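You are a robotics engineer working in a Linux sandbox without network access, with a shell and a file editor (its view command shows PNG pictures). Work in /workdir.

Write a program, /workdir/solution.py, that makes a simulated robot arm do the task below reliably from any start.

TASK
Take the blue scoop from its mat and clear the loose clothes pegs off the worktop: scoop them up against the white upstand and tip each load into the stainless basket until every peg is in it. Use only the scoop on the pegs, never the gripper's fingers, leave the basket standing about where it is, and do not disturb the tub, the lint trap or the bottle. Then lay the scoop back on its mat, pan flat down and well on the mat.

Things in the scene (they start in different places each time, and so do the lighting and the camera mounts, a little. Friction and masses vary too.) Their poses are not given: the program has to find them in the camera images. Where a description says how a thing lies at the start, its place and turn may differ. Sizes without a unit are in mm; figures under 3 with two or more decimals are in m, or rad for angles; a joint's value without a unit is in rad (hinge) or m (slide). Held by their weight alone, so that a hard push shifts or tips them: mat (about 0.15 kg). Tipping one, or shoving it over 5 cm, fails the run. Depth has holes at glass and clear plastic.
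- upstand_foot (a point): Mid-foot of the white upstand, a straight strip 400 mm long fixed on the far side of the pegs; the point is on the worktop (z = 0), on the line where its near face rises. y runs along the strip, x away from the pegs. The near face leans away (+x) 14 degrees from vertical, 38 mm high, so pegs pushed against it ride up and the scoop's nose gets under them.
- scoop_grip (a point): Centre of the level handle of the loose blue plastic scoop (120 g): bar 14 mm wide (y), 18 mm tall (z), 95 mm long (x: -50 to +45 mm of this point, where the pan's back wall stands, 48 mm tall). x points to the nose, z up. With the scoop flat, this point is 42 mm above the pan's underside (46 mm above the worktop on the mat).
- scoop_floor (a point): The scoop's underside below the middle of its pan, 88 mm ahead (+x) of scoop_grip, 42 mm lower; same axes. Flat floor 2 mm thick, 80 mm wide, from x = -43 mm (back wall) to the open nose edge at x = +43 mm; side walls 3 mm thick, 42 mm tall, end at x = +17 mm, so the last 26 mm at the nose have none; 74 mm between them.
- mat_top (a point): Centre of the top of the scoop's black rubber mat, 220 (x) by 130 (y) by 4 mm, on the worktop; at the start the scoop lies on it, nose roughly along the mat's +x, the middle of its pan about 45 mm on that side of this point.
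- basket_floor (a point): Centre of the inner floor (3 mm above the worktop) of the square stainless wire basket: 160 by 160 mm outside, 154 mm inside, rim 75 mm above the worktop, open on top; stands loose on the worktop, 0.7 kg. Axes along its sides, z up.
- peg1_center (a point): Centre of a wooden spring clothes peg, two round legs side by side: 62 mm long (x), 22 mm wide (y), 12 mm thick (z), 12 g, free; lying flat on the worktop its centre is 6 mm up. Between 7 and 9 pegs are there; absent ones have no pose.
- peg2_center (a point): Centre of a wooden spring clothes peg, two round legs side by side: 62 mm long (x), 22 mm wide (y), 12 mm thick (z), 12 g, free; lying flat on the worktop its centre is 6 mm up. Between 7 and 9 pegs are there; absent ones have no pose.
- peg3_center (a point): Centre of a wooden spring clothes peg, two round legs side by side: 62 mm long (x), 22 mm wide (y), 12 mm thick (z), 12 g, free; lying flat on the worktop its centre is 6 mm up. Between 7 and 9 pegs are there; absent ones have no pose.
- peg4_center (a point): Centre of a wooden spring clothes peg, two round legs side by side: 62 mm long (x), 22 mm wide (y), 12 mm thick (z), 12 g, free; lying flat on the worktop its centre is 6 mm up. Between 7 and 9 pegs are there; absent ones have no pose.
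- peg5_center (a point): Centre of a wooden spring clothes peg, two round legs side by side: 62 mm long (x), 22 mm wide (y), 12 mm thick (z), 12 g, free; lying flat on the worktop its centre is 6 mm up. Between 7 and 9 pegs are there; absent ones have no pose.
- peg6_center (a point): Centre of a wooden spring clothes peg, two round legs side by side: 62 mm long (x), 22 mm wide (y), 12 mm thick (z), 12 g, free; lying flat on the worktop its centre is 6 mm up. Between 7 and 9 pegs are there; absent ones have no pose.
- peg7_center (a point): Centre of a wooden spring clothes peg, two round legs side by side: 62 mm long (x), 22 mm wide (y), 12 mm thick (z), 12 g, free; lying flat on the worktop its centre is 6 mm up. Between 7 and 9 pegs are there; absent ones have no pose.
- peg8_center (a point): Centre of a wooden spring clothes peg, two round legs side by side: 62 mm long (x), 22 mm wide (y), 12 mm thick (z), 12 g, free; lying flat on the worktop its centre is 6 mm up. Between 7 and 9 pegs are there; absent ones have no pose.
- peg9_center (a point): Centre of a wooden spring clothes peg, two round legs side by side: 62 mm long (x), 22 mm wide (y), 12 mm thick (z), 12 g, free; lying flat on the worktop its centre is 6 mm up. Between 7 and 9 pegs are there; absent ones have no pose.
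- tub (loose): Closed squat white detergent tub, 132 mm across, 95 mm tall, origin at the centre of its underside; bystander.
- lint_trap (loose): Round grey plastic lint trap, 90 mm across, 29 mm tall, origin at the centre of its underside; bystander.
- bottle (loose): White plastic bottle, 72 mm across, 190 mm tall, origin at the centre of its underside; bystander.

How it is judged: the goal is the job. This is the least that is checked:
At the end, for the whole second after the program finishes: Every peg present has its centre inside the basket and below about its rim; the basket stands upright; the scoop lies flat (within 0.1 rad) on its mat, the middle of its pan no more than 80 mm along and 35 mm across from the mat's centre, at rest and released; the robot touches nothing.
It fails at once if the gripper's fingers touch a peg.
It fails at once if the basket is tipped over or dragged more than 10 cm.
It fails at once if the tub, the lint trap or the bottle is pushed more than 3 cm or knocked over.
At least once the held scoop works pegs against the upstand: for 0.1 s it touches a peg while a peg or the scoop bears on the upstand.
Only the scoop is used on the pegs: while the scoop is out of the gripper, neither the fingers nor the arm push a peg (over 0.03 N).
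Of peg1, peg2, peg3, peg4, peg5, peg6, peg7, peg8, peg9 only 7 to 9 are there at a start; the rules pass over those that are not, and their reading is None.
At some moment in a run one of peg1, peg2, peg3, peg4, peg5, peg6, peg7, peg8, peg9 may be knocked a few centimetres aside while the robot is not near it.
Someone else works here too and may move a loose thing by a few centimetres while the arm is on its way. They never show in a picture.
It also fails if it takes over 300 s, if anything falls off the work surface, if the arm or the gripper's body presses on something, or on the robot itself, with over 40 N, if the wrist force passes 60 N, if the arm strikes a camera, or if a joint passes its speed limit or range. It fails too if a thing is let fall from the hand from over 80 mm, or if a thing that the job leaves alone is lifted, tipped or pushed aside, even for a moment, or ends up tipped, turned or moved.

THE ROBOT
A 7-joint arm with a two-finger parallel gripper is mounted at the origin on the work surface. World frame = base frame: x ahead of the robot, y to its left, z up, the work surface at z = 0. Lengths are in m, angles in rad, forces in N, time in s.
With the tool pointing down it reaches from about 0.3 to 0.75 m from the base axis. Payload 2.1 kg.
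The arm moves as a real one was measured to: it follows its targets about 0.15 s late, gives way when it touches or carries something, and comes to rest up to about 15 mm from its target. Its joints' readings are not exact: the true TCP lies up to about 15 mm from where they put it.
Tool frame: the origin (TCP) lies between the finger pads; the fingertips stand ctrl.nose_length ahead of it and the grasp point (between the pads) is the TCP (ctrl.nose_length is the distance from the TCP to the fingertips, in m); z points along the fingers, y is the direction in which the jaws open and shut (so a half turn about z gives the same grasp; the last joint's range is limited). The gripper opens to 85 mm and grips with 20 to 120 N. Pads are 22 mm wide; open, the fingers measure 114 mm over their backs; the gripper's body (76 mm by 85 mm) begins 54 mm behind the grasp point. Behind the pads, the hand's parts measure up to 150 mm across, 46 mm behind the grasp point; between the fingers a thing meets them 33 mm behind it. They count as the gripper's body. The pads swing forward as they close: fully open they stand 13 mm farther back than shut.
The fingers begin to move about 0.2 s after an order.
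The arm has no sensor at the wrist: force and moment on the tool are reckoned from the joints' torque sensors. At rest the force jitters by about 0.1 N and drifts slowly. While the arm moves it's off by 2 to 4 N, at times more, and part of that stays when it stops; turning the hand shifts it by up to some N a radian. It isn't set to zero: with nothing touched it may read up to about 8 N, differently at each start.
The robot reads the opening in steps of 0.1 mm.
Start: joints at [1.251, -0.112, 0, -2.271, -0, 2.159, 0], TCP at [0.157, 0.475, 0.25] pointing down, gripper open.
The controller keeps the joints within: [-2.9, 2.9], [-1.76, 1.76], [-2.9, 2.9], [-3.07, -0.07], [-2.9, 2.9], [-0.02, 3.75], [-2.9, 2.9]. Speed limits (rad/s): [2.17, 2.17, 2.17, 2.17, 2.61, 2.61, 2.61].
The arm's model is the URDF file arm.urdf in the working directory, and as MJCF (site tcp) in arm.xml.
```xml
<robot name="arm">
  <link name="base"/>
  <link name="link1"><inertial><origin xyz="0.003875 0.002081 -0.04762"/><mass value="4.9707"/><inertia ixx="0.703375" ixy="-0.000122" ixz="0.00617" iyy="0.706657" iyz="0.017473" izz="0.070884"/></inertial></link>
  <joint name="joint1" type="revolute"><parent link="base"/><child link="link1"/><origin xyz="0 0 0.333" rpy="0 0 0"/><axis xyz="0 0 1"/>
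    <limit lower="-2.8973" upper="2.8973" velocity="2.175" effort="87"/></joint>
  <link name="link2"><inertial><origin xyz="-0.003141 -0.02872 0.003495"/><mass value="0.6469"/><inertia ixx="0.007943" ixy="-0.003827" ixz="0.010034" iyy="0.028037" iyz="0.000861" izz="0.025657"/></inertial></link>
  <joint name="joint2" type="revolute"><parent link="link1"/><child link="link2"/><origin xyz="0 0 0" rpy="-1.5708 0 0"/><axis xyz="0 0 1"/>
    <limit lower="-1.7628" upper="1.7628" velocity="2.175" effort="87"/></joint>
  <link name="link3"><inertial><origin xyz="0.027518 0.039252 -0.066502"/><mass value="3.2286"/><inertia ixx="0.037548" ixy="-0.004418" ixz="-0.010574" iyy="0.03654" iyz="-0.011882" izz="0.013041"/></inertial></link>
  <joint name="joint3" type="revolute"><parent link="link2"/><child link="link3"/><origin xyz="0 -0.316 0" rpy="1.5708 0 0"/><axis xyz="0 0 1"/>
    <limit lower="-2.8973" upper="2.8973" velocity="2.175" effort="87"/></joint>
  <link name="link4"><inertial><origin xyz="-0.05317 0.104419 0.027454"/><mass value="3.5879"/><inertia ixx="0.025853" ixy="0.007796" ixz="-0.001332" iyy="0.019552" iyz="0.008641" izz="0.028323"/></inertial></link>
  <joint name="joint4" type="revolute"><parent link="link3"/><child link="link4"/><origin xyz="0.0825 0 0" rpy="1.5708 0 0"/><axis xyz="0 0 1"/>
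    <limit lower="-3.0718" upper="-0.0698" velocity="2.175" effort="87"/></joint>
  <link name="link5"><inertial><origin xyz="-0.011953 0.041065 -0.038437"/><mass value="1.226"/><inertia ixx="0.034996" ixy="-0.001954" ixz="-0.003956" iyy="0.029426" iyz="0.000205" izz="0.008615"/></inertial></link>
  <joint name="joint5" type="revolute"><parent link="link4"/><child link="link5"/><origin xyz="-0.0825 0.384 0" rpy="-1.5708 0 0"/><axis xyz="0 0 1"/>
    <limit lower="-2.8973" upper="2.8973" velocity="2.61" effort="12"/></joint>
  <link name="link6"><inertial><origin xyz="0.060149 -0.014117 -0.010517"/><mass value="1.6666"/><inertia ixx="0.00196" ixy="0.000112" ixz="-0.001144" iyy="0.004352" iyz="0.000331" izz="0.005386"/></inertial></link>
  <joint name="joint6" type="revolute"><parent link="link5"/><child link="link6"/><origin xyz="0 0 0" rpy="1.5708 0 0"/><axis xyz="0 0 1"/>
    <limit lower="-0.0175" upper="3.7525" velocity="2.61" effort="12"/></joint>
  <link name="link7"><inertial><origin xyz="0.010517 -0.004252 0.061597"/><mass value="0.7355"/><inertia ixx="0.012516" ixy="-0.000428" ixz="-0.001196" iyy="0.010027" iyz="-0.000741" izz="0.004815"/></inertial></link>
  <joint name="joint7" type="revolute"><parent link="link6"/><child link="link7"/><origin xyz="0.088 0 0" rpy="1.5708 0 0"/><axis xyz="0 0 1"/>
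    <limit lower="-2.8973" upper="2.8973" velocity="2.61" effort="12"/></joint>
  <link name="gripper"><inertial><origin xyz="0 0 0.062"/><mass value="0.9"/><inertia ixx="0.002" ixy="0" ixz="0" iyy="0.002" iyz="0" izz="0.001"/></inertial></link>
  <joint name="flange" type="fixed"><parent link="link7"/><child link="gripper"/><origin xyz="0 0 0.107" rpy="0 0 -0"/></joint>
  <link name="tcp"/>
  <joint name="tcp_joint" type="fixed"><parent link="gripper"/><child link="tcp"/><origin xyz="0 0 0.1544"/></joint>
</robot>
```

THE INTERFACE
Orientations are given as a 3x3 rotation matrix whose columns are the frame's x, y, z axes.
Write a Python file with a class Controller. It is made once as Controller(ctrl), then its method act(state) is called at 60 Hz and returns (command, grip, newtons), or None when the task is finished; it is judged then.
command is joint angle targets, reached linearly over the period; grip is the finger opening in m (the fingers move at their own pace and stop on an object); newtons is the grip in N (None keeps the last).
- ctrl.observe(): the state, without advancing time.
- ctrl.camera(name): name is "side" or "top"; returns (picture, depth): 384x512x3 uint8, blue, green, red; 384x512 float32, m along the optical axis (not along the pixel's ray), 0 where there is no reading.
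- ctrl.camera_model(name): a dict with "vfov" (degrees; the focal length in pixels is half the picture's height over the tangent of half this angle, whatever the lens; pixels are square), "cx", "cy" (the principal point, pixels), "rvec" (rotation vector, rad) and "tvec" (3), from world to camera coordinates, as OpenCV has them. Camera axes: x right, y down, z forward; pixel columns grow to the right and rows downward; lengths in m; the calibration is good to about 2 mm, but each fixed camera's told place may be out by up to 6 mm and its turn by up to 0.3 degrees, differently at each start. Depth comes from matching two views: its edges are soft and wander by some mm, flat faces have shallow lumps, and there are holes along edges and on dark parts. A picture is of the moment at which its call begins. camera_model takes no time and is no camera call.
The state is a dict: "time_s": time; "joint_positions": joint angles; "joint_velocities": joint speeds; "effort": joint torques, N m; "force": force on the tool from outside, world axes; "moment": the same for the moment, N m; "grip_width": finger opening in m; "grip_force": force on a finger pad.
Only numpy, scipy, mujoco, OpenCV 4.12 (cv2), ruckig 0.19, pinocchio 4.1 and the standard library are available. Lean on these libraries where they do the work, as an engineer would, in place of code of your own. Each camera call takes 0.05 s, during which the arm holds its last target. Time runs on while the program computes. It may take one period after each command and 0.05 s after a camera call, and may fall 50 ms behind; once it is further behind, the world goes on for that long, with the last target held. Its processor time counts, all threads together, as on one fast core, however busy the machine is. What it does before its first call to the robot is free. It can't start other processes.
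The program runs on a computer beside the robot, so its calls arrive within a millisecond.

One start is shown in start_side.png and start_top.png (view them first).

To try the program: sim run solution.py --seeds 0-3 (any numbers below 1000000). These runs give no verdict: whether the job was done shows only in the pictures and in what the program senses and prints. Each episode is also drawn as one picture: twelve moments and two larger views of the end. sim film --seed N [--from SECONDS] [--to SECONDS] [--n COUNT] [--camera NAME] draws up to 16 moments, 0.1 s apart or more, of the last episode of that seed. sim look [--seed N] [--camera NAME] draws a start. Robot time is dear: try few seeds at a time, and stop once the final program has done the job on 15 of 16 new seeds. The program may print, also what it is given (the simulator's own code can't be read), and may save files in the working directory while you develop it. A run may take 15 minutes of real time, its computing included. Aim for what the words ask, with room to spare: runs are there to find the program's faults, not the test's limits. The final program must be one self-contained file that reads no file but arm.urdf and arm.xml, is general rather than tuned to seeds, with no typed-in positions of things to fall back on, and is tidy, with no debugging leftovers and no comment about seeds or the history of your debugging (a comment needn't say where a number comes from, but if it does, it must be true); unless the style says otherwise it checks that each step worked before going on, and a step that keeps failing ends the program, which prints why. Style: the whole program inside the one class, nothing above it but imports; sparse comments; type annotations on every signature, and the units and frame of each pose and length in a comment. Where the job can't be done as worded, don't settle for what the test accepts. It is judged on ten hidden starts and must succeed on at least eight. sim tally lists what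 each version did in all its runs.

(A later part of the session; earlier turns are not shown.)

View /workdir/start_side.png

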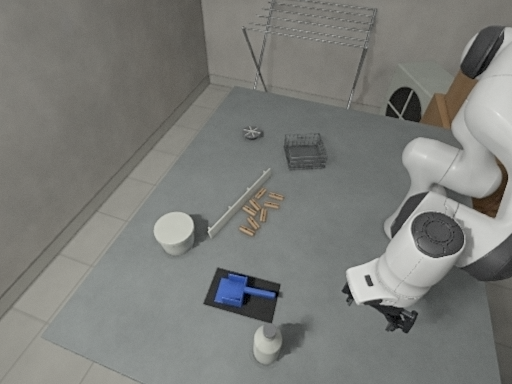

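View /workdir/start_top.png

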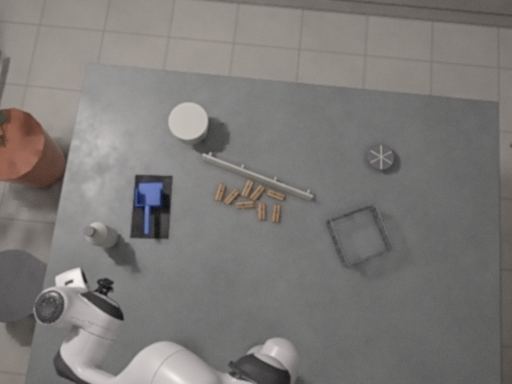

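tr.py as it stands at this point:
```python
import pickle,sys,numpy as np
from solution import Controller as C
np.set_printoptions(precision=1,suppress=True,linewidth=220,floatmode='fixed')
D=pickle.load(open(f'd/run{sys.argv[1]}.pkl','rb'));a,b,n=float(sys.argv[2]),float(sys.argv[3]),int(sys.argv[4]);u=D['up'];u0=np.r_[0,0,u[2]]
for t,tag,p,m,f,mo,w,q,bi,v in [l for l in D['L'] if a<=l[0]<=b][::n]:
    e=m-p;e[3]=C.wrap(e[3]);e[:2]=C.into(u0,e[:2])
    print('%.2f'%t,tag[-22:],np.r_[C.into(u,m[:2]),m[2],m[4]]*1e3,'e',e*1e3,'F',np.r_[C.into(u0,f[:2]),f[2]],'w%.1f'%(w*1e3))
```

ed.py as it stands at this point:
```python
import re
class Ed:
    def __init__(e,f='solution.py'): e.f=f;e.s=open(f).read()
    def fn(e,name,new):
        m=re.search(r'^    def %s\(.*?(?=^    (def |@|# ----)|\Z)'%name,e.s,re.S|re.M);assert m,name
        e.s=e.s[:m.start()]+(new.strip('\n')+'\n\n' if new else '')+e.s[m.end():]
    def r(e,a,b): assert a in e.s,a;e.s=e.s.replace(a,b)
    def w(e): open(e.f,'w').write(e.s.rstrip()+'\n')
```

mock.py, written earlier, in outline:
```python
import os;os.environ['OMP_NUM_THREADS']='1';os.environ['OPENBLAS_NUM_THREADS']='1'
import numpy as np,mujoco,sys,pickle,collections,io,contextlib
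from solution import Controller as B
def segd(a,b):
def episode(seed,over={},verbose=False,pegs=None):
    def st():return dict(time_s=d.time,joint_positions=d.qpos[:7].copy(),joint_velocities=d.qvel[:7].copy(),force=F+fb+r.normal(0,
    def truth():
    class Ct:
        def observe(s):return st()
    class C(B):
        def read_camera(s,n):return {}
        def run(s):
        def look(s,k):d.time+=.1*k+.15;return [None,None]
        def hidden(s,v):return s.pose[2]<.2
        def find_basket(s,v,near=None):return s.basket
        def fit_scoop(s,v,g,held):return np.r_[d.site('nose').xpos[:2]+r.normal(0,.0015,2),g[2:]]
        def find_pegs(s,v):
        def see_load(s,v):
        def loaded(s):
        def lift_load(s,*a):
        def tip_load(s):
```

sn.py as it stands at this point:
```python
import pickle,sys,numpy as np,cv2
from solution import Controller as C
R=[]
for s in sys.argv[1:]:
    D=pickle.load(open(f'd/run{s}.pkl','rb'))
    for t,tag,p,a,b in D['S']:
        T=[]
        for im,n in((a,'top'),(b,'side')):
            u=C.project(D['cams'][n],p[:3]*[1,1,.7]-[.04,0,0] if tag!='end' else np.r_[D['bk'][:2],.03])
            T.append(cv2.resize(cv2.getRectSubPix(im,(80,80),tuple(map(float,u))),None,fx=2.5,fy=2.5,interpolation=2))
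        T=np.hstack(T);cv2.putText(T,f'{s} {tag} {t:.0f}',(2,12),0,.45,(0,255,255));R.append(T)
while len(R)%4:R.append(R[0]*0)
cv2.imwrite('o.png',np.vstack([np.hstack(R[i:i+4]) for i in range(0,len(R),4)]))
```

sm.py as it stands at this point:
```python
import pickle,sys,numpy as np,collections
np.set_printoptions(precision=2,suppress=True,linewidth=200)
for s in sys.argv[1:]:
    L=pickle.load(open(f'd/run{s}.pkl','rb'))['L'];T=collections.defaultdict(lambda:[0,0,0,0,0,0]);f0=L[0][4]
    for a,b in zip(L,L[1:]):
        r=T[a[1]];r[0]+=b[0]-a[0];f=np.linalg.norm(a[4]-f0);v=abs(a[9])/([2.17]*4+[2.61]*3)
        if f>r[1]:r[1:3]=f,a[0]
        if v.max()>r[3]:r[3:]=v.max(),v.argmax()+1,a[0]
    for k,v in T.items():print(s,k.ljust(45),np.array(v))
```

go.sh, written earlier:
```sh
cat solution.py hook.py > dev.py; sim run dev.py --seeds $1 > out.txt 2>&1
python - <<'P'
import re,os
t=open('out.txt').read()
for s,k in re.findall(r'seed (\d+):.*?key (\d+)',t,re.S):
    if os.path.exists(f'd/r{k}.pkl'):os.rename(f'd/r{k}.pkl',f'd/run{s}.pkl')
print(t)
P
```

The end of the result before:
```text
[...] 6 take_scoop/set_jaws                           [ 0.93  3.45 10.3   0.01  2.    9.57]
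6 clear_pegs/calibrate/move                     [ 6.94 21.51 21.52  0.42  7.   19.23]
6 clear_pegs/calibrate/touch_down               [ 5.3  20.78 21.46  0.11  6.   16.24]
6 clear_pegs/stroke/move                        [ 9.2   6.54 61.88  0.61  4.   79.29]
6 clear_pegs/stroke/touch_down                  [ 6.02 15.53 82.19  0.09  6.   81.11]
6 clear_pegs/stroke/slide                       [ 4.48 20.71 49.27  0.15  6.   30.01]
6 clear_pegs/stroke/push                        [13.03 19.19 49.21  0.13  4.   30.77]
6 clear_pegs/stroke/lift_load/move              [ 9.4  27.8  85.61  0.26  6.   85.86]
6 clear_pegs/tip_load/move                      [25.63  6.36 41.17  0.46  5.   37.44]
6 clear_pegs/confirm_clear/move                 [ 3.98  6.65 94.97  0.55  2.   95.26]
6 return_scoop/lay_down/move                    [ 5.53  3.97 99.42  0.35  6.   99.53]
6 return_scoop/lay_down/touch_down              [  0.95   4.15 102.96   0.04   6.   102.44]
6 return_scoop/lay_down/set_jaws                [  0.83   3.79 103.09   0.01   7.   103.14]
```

```bash
cd /workdir; python tr.py 5 52.2 54.3 5 | cut -c1-170;python tr.py 7 95.8 98 8 | cut -c1-170
```

```text
52.21 clear_pegs/stroke/push [ 0.7 80.7  1.9 90.4] e [-0.3  0.7 11.1 -0.5 -9.6  2.1] F [-5.8 -3.2 12.0] w12.3
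52.29 clear_pegs/stroke/push [ 1.0 80.6  2.5 93.9] e [-2.1  0.6 11.7 -0.1 -6.1  1.5] F [-6.3 -3.5 10.9] w12.3
52.38 clear_pegs/stroke/push [ 1.1 80.5  2.6 98.0] e [-4.1  0.5 11.8  0.5 -2.0  1.2] F [-7.4 -3.7 10.9] w12.3
52.46 lear_pegs/stroke/slide [  1.2  80.4   2.7 102.2] e [-3.7  0.4 11.9  0.9  2.2  0.8] F [-8.5 -4.0 11.1] w12.3
52.54 lear_pegs/stroke/slide [  1.1  80.4   2.7 101.1] e [-2.3  0.4 11.9  0.9  1.1  0.9] F [-4.8 -3.5 10.1] w12.3
52.62 lear_pegs/stroke/slide [ 1.0 80.2  2.5 93.9] e [-0.3  0.2 11.7  0.7 -6.1  1.7] F [-3.3 -2.3 10.0] w12.3
52.71 lear_pegs/stroke/slide [ 1.1 80.3  2.7 84.3] e [  0.9   0.3  11.9   0.7 -15.7   2.8] F [-2.2 -2.3  9.6] w12.3
52.79 /stroke/lift_load/move [ 1.0 80.3  2.5 81.1] e [  0.9   0.3  11.7   1.0 -18.8   3.2] F [-2.3 -2.5  9.8] w12.3
52.88 /stroke/lift_load/move [ 1.2 80.4  2.6 80.8] e [  1.0   0.4  11.6   1.2 -17.6   3.2] F [-4.5 -2.9 11.5] w12.3
52.96 /stroke/lift_load/move [ 0.9 80.3  2.2 80.6] e [  0.7   0.3  10.4   1.3 -11.4   3.2] F [-1.6 -2.7 11.1] w12.3
53.04 /stroke/lift_load/move [ 0.5 80.6  1.2 75.9] e [ 0.4  0.6  7.5  4.9 -1.8  1.6] F [-2.4 -3.3 14.0] w12.3
53.12 /stroke/lift_load/move [ 0.3 81.0  0.3 62.6] e [ 0.2  1.0  3.8 10.5  7.4 -1.2] F [-2.4 -3.2 15.4] w12.3
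53.21 /stroke/lift_load/move [ 0.7 81.3  1.0 37.7] e [ 0.6  1.3  0.9 12.7 11.1 -2.8] F [-0.3 -3.8 13.4] w12.3
53.29 /stroke/lift_load/move [ 1.2 81.5  1.7  7.3] e [ 1.0  1.5 -2.3 13.3 11.6 -3.0] F [ 0.7 -3.8 11.8] w12.3
53.38 /stroke/lift_load/move [  2.1  81.6   5.3 -23.3] e [ 2.0  1.6 -2.6 13.4 11.0 -2.4] F [ 4.3 -3.1  9.5] w12.3
53.46 /stroke/lift_load/move [  1.9  81.8   6.9 -47.5] e [ 2.0  1.8 -4.3 13.3 13.0 -1.3] F [ 1.4 -3.9 15.0] w12.3
53.54 /stroke/lift_load/move [  2.0  81.9   8.9 -69.4] e [ 3.7  1.9 -5.2 12.2 13.9 -0.2] F [ 2.8 -3.5 12.4] w12.3
53.62 /stroke/lift_load/move [  1.8  81.9  10.8 -90.5] e [ 7.4  1.9 -5.9 10.6 14.0  1.1] F [ 5.0 -2.9 10.3] w12.3
53.71 /stroke/lift_load/move [  -0.7   81.7   12.4 -111.2] e [10.6  1.7 -6.8  8.2 14.5  1.9] F [ 5.9 -3.4  9.5] w12.3
53.79 /stroke/lift_load/move [  -7.3   81.1   14.1 -130.8] e [10.7  1.1 -7.9  5.8 16.5  1.7] F [ 5.6 -4.3  8.8] w12.3
53.88 /stroke/lift_load/move [ -16.3   80.5   15.6 -148.7] e [ 8.4  0.5 -9.9  3.5 20.5  0.9] F [ 4.2 -3.5  6.9] w12.3
53.96 /stroke/lift_load/move [ -26.4   79.6   17.2 -163.6] e [  3.9  -0.4 -13.6   1.3  25.5  -0.7] F [ 2.9 -4.0  3.5] w12.3
54.04 /stroke/lift_load/move [ -36.4   78.2   18.5 -170.9] e [ -2.5  -1.8 -19.3  -1.0  33.4  -3.8] F [ 1.1 -3.9 -1.7] w12.3
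54.12 /stroke/lift_load/move [ -42.6   76.9   22.1 -175.2] e [ -7.1  -3.1 -24.4  -3.0  40.1  -6.9] F [-0.0 -3.6 -3.9] w12.3
54.21 /stroke/lift_load/move [ -40.9   76.7   32.9 -188.9] e [ -4.8  -3.3 -24.3  -4.3  36.0  -6.3] F [ 0.0 -3.8 -3.5] w12.3
54.29 /stroke/lift_load/move [ -37.2   77.1   48.1 -199.4] e [ -0.5  -2.9 -21.0  -4.2  35.8  -7.4] F [ 0.2 -3.4 -2.4] w12.3
95.80 clear_pegs/stroke/push [   1.3 -111.9   -0.2   93.5] e [-0.6  0.1  4.2 -1.7 -6.5  1.0] F [-2.3 -4.0  5.0] w12.5
95.93 clear_pegs/stroke/push [   1.7 -112.0   -0.4  100.7] e [-3.5 -0.0  4.0 -1.7  0.7  0.6] F [-5.6 -4.3  6.9] w12.5
96.07 clear_pegs/stroke/push [   2.0 -112.1    0.2  106.5] e [-6.5 -0.1  4.5 -1.9  6.5  0.3] F [-7.0 -3.8  5.8] w12.5
96.20 lear_pegs/stroke/slide [   2.1 -112.2    0.3  112.6] e [-6.7 -0.2  4.6 -2.0 12.6 -0.1] F [-8.0 -3.5  6.2] w12.5
96.33 lear_pegs/stroke/slide [   1.8 -112.3   -0.0  105.6] e [-3.1 -0.3  4.3 -2.1  5.6  0.3] F [-2.9 -2.3  5.0] w12.5
96.47 lear_pegs/stroke/slide [   1.8 -112.5    0.7   87.3] e [  0.5  -0.5   5.0  -2.3 -12.7   1.4] F [ 0.9 -3.2  2.5] w12.5
96.60 /stroke/lift_load/move [   1.7 -112.5    0.3   83.0] e [  0.7  -0.5   4.6  -1.9 -16.9   1.7] F [-0.0 -3.0  4.9] w12.5
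96.73 /stroke/lift_load/move [   1.8 -112.5    0.4   82.8] e [  0.7  -0.5   4.1  -1.9 -11.0   1.7] F [ 0.3 -3.1  4.7] w12.5
96.87 /stroke/lift_load/move [   1.9 -112.4    0.6   75.2] e [ 0.8 -0.4  1.9 -1.3  5.6  1.9] F [ 1.4 -3.2  3.9] w12.5
97.00 /stroke/lift_load/move [   1.5 -112.1    1.4   43.5] e [ 0.5 -0.1 -1.7  6.2 16.9 -0.6] F [ 2.6 -3.4  3.3] w12.5
97.13 /stroke/lift_load/move [  -0.2 -111.7    2.4   -1.1] e [-1.2  0.3 -5.7 13.0 21.5 -1.9] F [ 2.4 -2.8  1.4] w12.5
97.27 /stroke/lift_load/move [  -1.8 -111.3    4.4  -42.4] e [-2.3  0.7 -8.2 13.1 23.0 -2.0] F [ 2.0 -3.4  2.2] w12.5
97.40 /stroke/lift_load/move [  -2.0 -111.2    8.9  -76.2] e [ 1.7  0.8 -7.4  9.6 24.0 -1.0] F [ 3.2 -3.5 -0.3] w12.5
97.53 /stroke/lift_load/move [  -7.2 -110.7   14.6 -109.4] e [ 5.9  1.3 -5.6  6.0 24.9  0.8] F [ 4.0 -3.8 -0.6] w12.5
97.67 /stroke/lift_load/move [ -18.8 -110.7   20.1 -144.2] e [ 5.0  1.3 -5.5  3.3 25.0  1.4] F [ 2.8 -4.3 -0.7] w12.5
97.80 /stroke/lift_load/move [ -29.6 -111.7   27.3 -179.2] e [ 2.2  0.3 -7.4  1.1 19.8  0.6] F [ 1.0 -4.3 -1.6] w12.5
97.93 /stroke/lift_load/move [ -33.6 -112.8   40.2 -204.1] e [ 1.1 -0.8 -8.3 -0.6 13.2 -1.2] F [ 0.5 -4.5 -2.6] w12.5
```

```bash
cd /workdir; cat > e3.py <<'E'
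from ed import *
e=Ed()
e.fn('touch_down','''
    def touch_down(self) -> Generator:
        """Lowers the scoop until it bears; returns the nose's world z (m) at first touch and the free-air force (N)."""
        yield from self.hold(0.25)
        heights, readings = [], []
        for _ in range(200):
            yield self.servo(self.varied(z=self.pose[2] - 0.015 * self.DT))
            z = self.measured_pose()[2]
            heights.append(z)
            readings.append(self.force)
            in_air = [force for height, force in zip(heights, readings) if height > z + 0.003]
            free = np.median(in_air[-30:] or readings[:10], axis=0)
            bearing = self.force[2] - free[2]
            if bearing > (3.0 if z - self.pose[2] > 0.002 else 7.0):
                return z + bearing / self.GRIP_STIFFNESS, free
        raise RuntimeError("the scoop meets no surface")
''')
e.r('    JOINT_SPEED =','    GRIP_STIFFNESS = 2500.0  # N/m, upward at the nose\n    JOINT_SPEED =')
a=e.s.index('        roll, hover, heights');b=e.s.index('        felt = self.measured_pose()')
e.s=e.s[:a]+'''        touch, _ = yield from self.touch_down()
        self.rebase(np.array([0.0, 0.0, -touch]))
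        yield from self.move(self.varied(z=0.008))
        yield from self.hold(0.3)
'''+e.s[b:]
e.r('Levels the nose edge by touching each corner down, then ties the joint readings to the cameras.','Ties the joint readings to the worktop by touch and to the cameras by sighting the scoop.')
e.r('''        self.rebase(seen[:3] - felt[:3])
''','''        self.rebase(seen[:3] - felt[:3])
''')
e.r('''        free = yield from self.touch_down()''','''        touch, free = yield from self.touch_down()''')
e.r('np.clip(-self.measured_pose()[2] / self.GRIP[0], -0.03, 0.03)','np.clip(-0.7 * touch / self.GRIP[0], -0.025, 0.025)')
e.r('(self.pose[2], 0.012)','(self.pose[2], 0.014)')
e.r('((0.0, 0.015, -0.09), (-0.035, 0.028, -0.2)','((0.0, 0.016, -0.08), (-0.035, 0.032, -0.2)')
e.r('yaw], -0.018)','yaw], -0.026)')
e.r('''        cover = np.where(self.plan_view(views[0], views[0]["height"], grid, 0.007) > 0.055, side, top)
        cover[np.all(abs(self.into(self.basket, grid)) < 0.082, axis=-1)] = 0
''','''        # Pegs heaped in the basket seem to lie beyond its far wall, the more so from the side.
        seen_at = self.plan_view(views[0], views[0]["points"], grid, 0.007)[..., :2]  # m, world
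        from_basket = abs(self.into(self.basket, grid)).max(axis=-1)  # m
        top[(from_basket < 0.082) | (abs(self.into(self.basket, seen_at)).max(axis=-1) < 0.082)] = 0
        side[from_basket < 0.16] = 0
        cover = np.where(self.plan_view(views[0], views[0]["height"], grid, 0.007) > 0.055, side, top)
''')
e.r("if (yield from self.push(free)) > 0.002:","if (yield from self.push(free)) > 0.003:")
e.w()
E
python e3.py; python -c "
from mock import *
R=batch(range(100,116))"; bash go.sh 8-11 | grep -v -E 'stroke|loaded True|key'; python sn.py 8 9 10 11;  python sm.py 8 9 10 11 | grep -E 'touch_down |lift_load/move|tip_load/move|set_jaws/'
```

View /workdir/o.png

```text
{} {'jam': 0.0, 'strokes': 4.56, 'empty': 0.0, 'spill': 0.0, 'left': 0.0, 'fail': 0.0, 't': 104.96} tmax 131 F 17 v 1.52
seed 8: ran (116.7 s, 2.42 s of it while the program computed)
  peaks (forces smoothed over 0.04 s; joint_speed as a share of its limit): {'wrist_N': 16.44, 'joint_speed': 0.59}; upsets: ['peg8 knocked at 17.2 s', 'basket was moved 16 mm at 20.0 s']
  printed:
    0.0 basket [0.436 0.254 1.25 ]
    0.0 mat [ 0.548 -0.402  3.06 ]
    0.0 scoop [ 0.613 -0.412 -0.081]
    6.7 scoop [ 0.615 -0.411 -0.086]
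    9.4 sight [-0.    -0.001  0.     0.015  0.     0.   ] shift [0. 0. 0.]
    12.1 pegs 8 [[-90, -52, 2], [-99, 12, 70], [-85, 73, 175], [-90, 111, 2], [-46, -18, 175], [-28, -71, 107], [-38, 37, 17], [-26, 99, 85]]
    18.6 sight [-0.001 -0.007  0.    -0.012  0.     0.   ] shift [0.    0.    0.002]
    21.9   turn [0.    0.005 0.   ]
    25.3   push gap 0.001
    30.6 basket [0.444 0.266 1.2  ]
    34.7 pegs 5 [[-90, -54, 2], [-99, 12, 70], [-44, -19, 2], [-28, -71, 107], [-38, 37, 17]]
    38.9   turn [0.    0.006 0.   ]
    42.3   push gap -0.000
    52.1 pegs 3 [[-99, 12, 70], [-45, -16, 2], [-38, 37, 17]]
    55.9   turn [0.    0.012 0.   ]
    58.3   push gap 0.054
    60.8   push gap -0.000
    70.1 pegs 2 [[-32, -37, 32], [-22, 31, 100]]
    74.3   turn [0.    0.009 0.   ]
    76.7   push gap -0.000
    86.5 pegs 1 [[-20, 34, 107]]
    90.3   turn [0.    0.014 0.   ]
    92.4   push gap 0.000
    102.0 pegs 0 []
    105.7   loaded False
    105.7 pegs 0 []
    No peg is left on the worktop or in the scoop.
    108.2 mat [ 0.548 -0.398  3.06 ]
    114.4 scoop [ 0.625 -0.392 -0.067]
    114.4 mat [ 0.548 -0.402  3.06 ]
    The scoop is back on its mat.
    114.4 END pegs 0 pan on mat [-0.033 -0.016]
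seed 9: ran (84.93 s, 2.02 s of it while the program computed)
  peaks (forces smoothed over 0.04 s; joint_speed as a share of its limit): {'wrist_N': 16.05, 'joint_speed': 0.56}; upsets: ['basket was moved 22 mm at 33.9 s', 'peg7 knocked at 46.8 s']
  printed:
    0.0 basket [0.472 0.394 1.1  ]
    0.0 mat [ 0.56  -0.342  0.24 ]
    0.0 scoop [ 0.624 -0.31   0.576]
    6.4 scoop [ 0.624 -0.306  0.595]
    9.1 sight [ 0.003 -0.002  0.     0.002  0.     0.   ] shift [0. 0. 0.]
    11.8 pegs 7 [[-102, 3, 91], [-77, -91, 16], [-77, -53, 16], [-34, -20, 166], [-30, 20, 173], [-23, 92, 113], [-21, -78, 83]]
    18.1 sight [-0.006  0.     0.     0.009  0.     0.   ] shift [0. 0. 0.]
    21.8   turn [0. 0. 0.]
    25.0   push gap 0.012
    26.7   push gap 0.003
    36.8 basket [0.452 0.386 1.1  ]
    36.8 pegs 4 [[-102, 3, 91], [-32, -14, 1], [-30, 20, 1], [-23, 92, 113]]
    41.1   turn [0.   0.01 0.  ]
    44.5   push gap -0.000
    54.2 pegs 1 [[-75, 133, 121]]
    57.9   turn [0.    0.013 0.   ]
    61.0   push gap 0.000
    70.1 pegs 0 []
    73.9   loaded False
    73.9 pegs 0 []
    No peg is left on the worktop or in the scoop.
    76.4 mat [ 0.56  -0.342  0.24 ]
    82.7 scoop [ 0.635 -0.314  0.278]
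    82.7 mat [ 0.56  -0.342  0.24 ]
    The scoop is back on its mat.
    82.7 END pegs 0 pan on mat [0.037 0.007]
seed 10: ran (119.35 s, 2.52 s of it while the program computed)
  peaks (forces smoothed over 0.04 s; joint_speed as a share of its limit): {'wrist_N': 18.14, 'joint_speed': 0.51}; upsets: ['peg5 knocked at 17.9 s']
  printed:
    0.0 basket [ 0.396 -0.318  0.05 ]
    0.0 mat [0.42  0.306 0.18 ]
    0.0 scoop [ 0.333  0.296 -2.958]
    6.5 scoop [ 0.333  0.294 -2.95 ]
    9.1 sight [-0.001  0.001  0.    -0.01   0.     0.   ] shift [0. 0. 0.]
    11.8 pegs 8 [[-80, -106, 0], [-28, -86, 83], [-88, -63, 173], [-89, 63, 8], [-92, 100, 23], [-41, -23, 165], [-44, 21, 15], [-25, 80, 90]]
    19.8 sight [-0.011 -0.     0.     0.015  0.     0.   ] shift [ 0.     0.    -0.004]
    23.2   turn [0. 0. 0.]
    26.4   push gap -0.001
    35.6 pegs 5 [[-89, 63, 8], [-92, 100, 23], [-44, 21, 15], [-32, -23, 165], [-25, 80, 90]]
    39.6   turn [0.    0.009 0.   ]
    42.3   push gap -0.001
    52.1 pegs 4 [[-89, 63, 8], [-92, 100, 23], [-31, 87, 68], [-22, 46, 83]]
    56.5   turn [0.    0.004 0.   ]
    59.7   push gap 0.016
    61.6   push gap 0.016
    71.6 pegs 3 [[-61, 154, 30], [-17, 43, 90], [-15, 137, 90]]
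    75.9   turn [0.    0.011 0.   ]
    78.7   push gap 0.002
    88.8 pegs 1 [[-17, 43, 90]]
    92.8   turn [0.    0.011 0.   ]
    94.8   push gap 0.000
    104.5 pegs 0 []
    108.1   loaded False
    108.1 pegs 0 []
    No peg is left on the worktop or in the scoop.
    110.5 mat [0.416 0.306 0.18 ]
    117.0 scoop [0.495 0.314 0.182]
    117.0 mat [0.416 0.306 0.24 ]
    The scoop is back on its mat.
    117.0 END pegs 0 pan on mat [ 0.036 -0.006]
seed 11: ran (37.79 s, 1.31 s of it while the program computed)
  peaks (forces smoothed over 0.04 s; joint_speed as a share of its limit): {'wrist_N': 2.45, 'joint_speed': 0.52}; upsets: ['peg6 knocked at 25.6 s']
  printed:
    0.0 basket [0.52  0.274 0.45 ]
    0.0 mat [ 0.496 -0.406  0.   ]
    0.0 scoop [ 0.601 -0.413 -0.045]
    6.7 scoop None
    6.7 aside
    9.8 scoop [ 0.602 -0.413 -0.048]
    13.0 scoop None
    13.0 aside
    16.1 scoop [ 0.601 -0.413 -0.049]
    19.4 scoop None
    19.4 aside
    22.5 scoop [ 0.602 -0.413 -0.048]
    25.7 scoop None
    25.7 aside
    28.9 scoop [ 0.602 -0.413 -0.045]
    32.2 scoop None
    32.2 aside
    35.3 scoop [ 0.602 -0.413 -0.045]
    Stopped: cannot grasp the scoop
    35.6 END pegs 7 pan on mat [ 0.062 -0.005]
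seed 8 drawn, picture: /workdir/pics/film_21_8.png
seed 9 drawn, picture: /workdir/pics/film_21_9.png
seed 10 drawn, picture: /workdir/pics/film_21_10.png
seed 11 drawn, picture: /workdir/pics/film_21_11.png
4 run

8 take_scoop/set_jaws/hold                      [ 0.5   8.32 10.38  0.01  6.   10.39]
8 clear_pegs/calibrate/touch_down               [ 2.48  6.28 17.74  0.1   2.   15.46]
8 clear_pegs/stroke/touch_down                  [ 5.98  6.8  90.29  0.11  6.   89.29]
8 clear_pegs/stroke/lift_load/move              [11.6   7.79 44.16  0.59  5.   94.04]
8 clear_pegs/tip_load/move                      [31.52  7.45 84.1   0.43  7.   80.25]
8 return_scoop/lay_down/touch_down              [  1.23   6.72 110.74   0.05   6.   109.83]
8 return_scoop/lay_down/set_jaws/hold           [  0.5    4.47 112.14   0.     4.   111.78]
9 take_scoop/set_jaws/hold                      [ 0.5   4.76 10.07  0.02  5.   10.09]
9 clear_pegs/calibrate/touch_down               [ 2.42  4.88 17.27  0.09  2.   15.03]
9 clear_pegs/stroke/touch_down                  [ 3.72  4.78 41.11  0.12  6.   56.88]
9 clear_pegs/stroke/lift_load/move              [ 6.9   7.77 27.23  0.27  4.   46.01]
9 clear_pegs/tip_load/move                      [19.03  6.18 69.38  0.47  7.   64.59]
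9 return_scoop/lay_down/touch_down              [ 1.32  4.91 79.    0.04  6.   78.02]
9 return_scoop/lay_down/set_jaws/hold           [ 0.5   2.46 80.05  0.    3.   80.37]
10 take_scoop/set_jaws/hold                      [ 0.5   4.1  10.12  0.04  5.   10.1 ]
10 clear_pegs/calibrate/touch_down               [ 2.12  3.58 18.94  0.1   2.   16.99]
10 clear_pegs/stroke/touch_down                  [ 6.32  3.62 39.54  0.09  6.   38.41]
10 clear_pegs/stroke/lift_load/move              [11.5   6.42 62.52  0.26  4.   27.89]
10 clear_pegs/tip_load/move                      [32.08  4.69 82.09  0.43  7.   45.92]
10 return_scoop/lay_down/touch_down              [  1.48   3.58 113.48   0.05   6.   112.18]
10 return_scoop/lay_down/set_jaws/hold           [  0.5    1.56 114.75   0.     4.   114.75]
```

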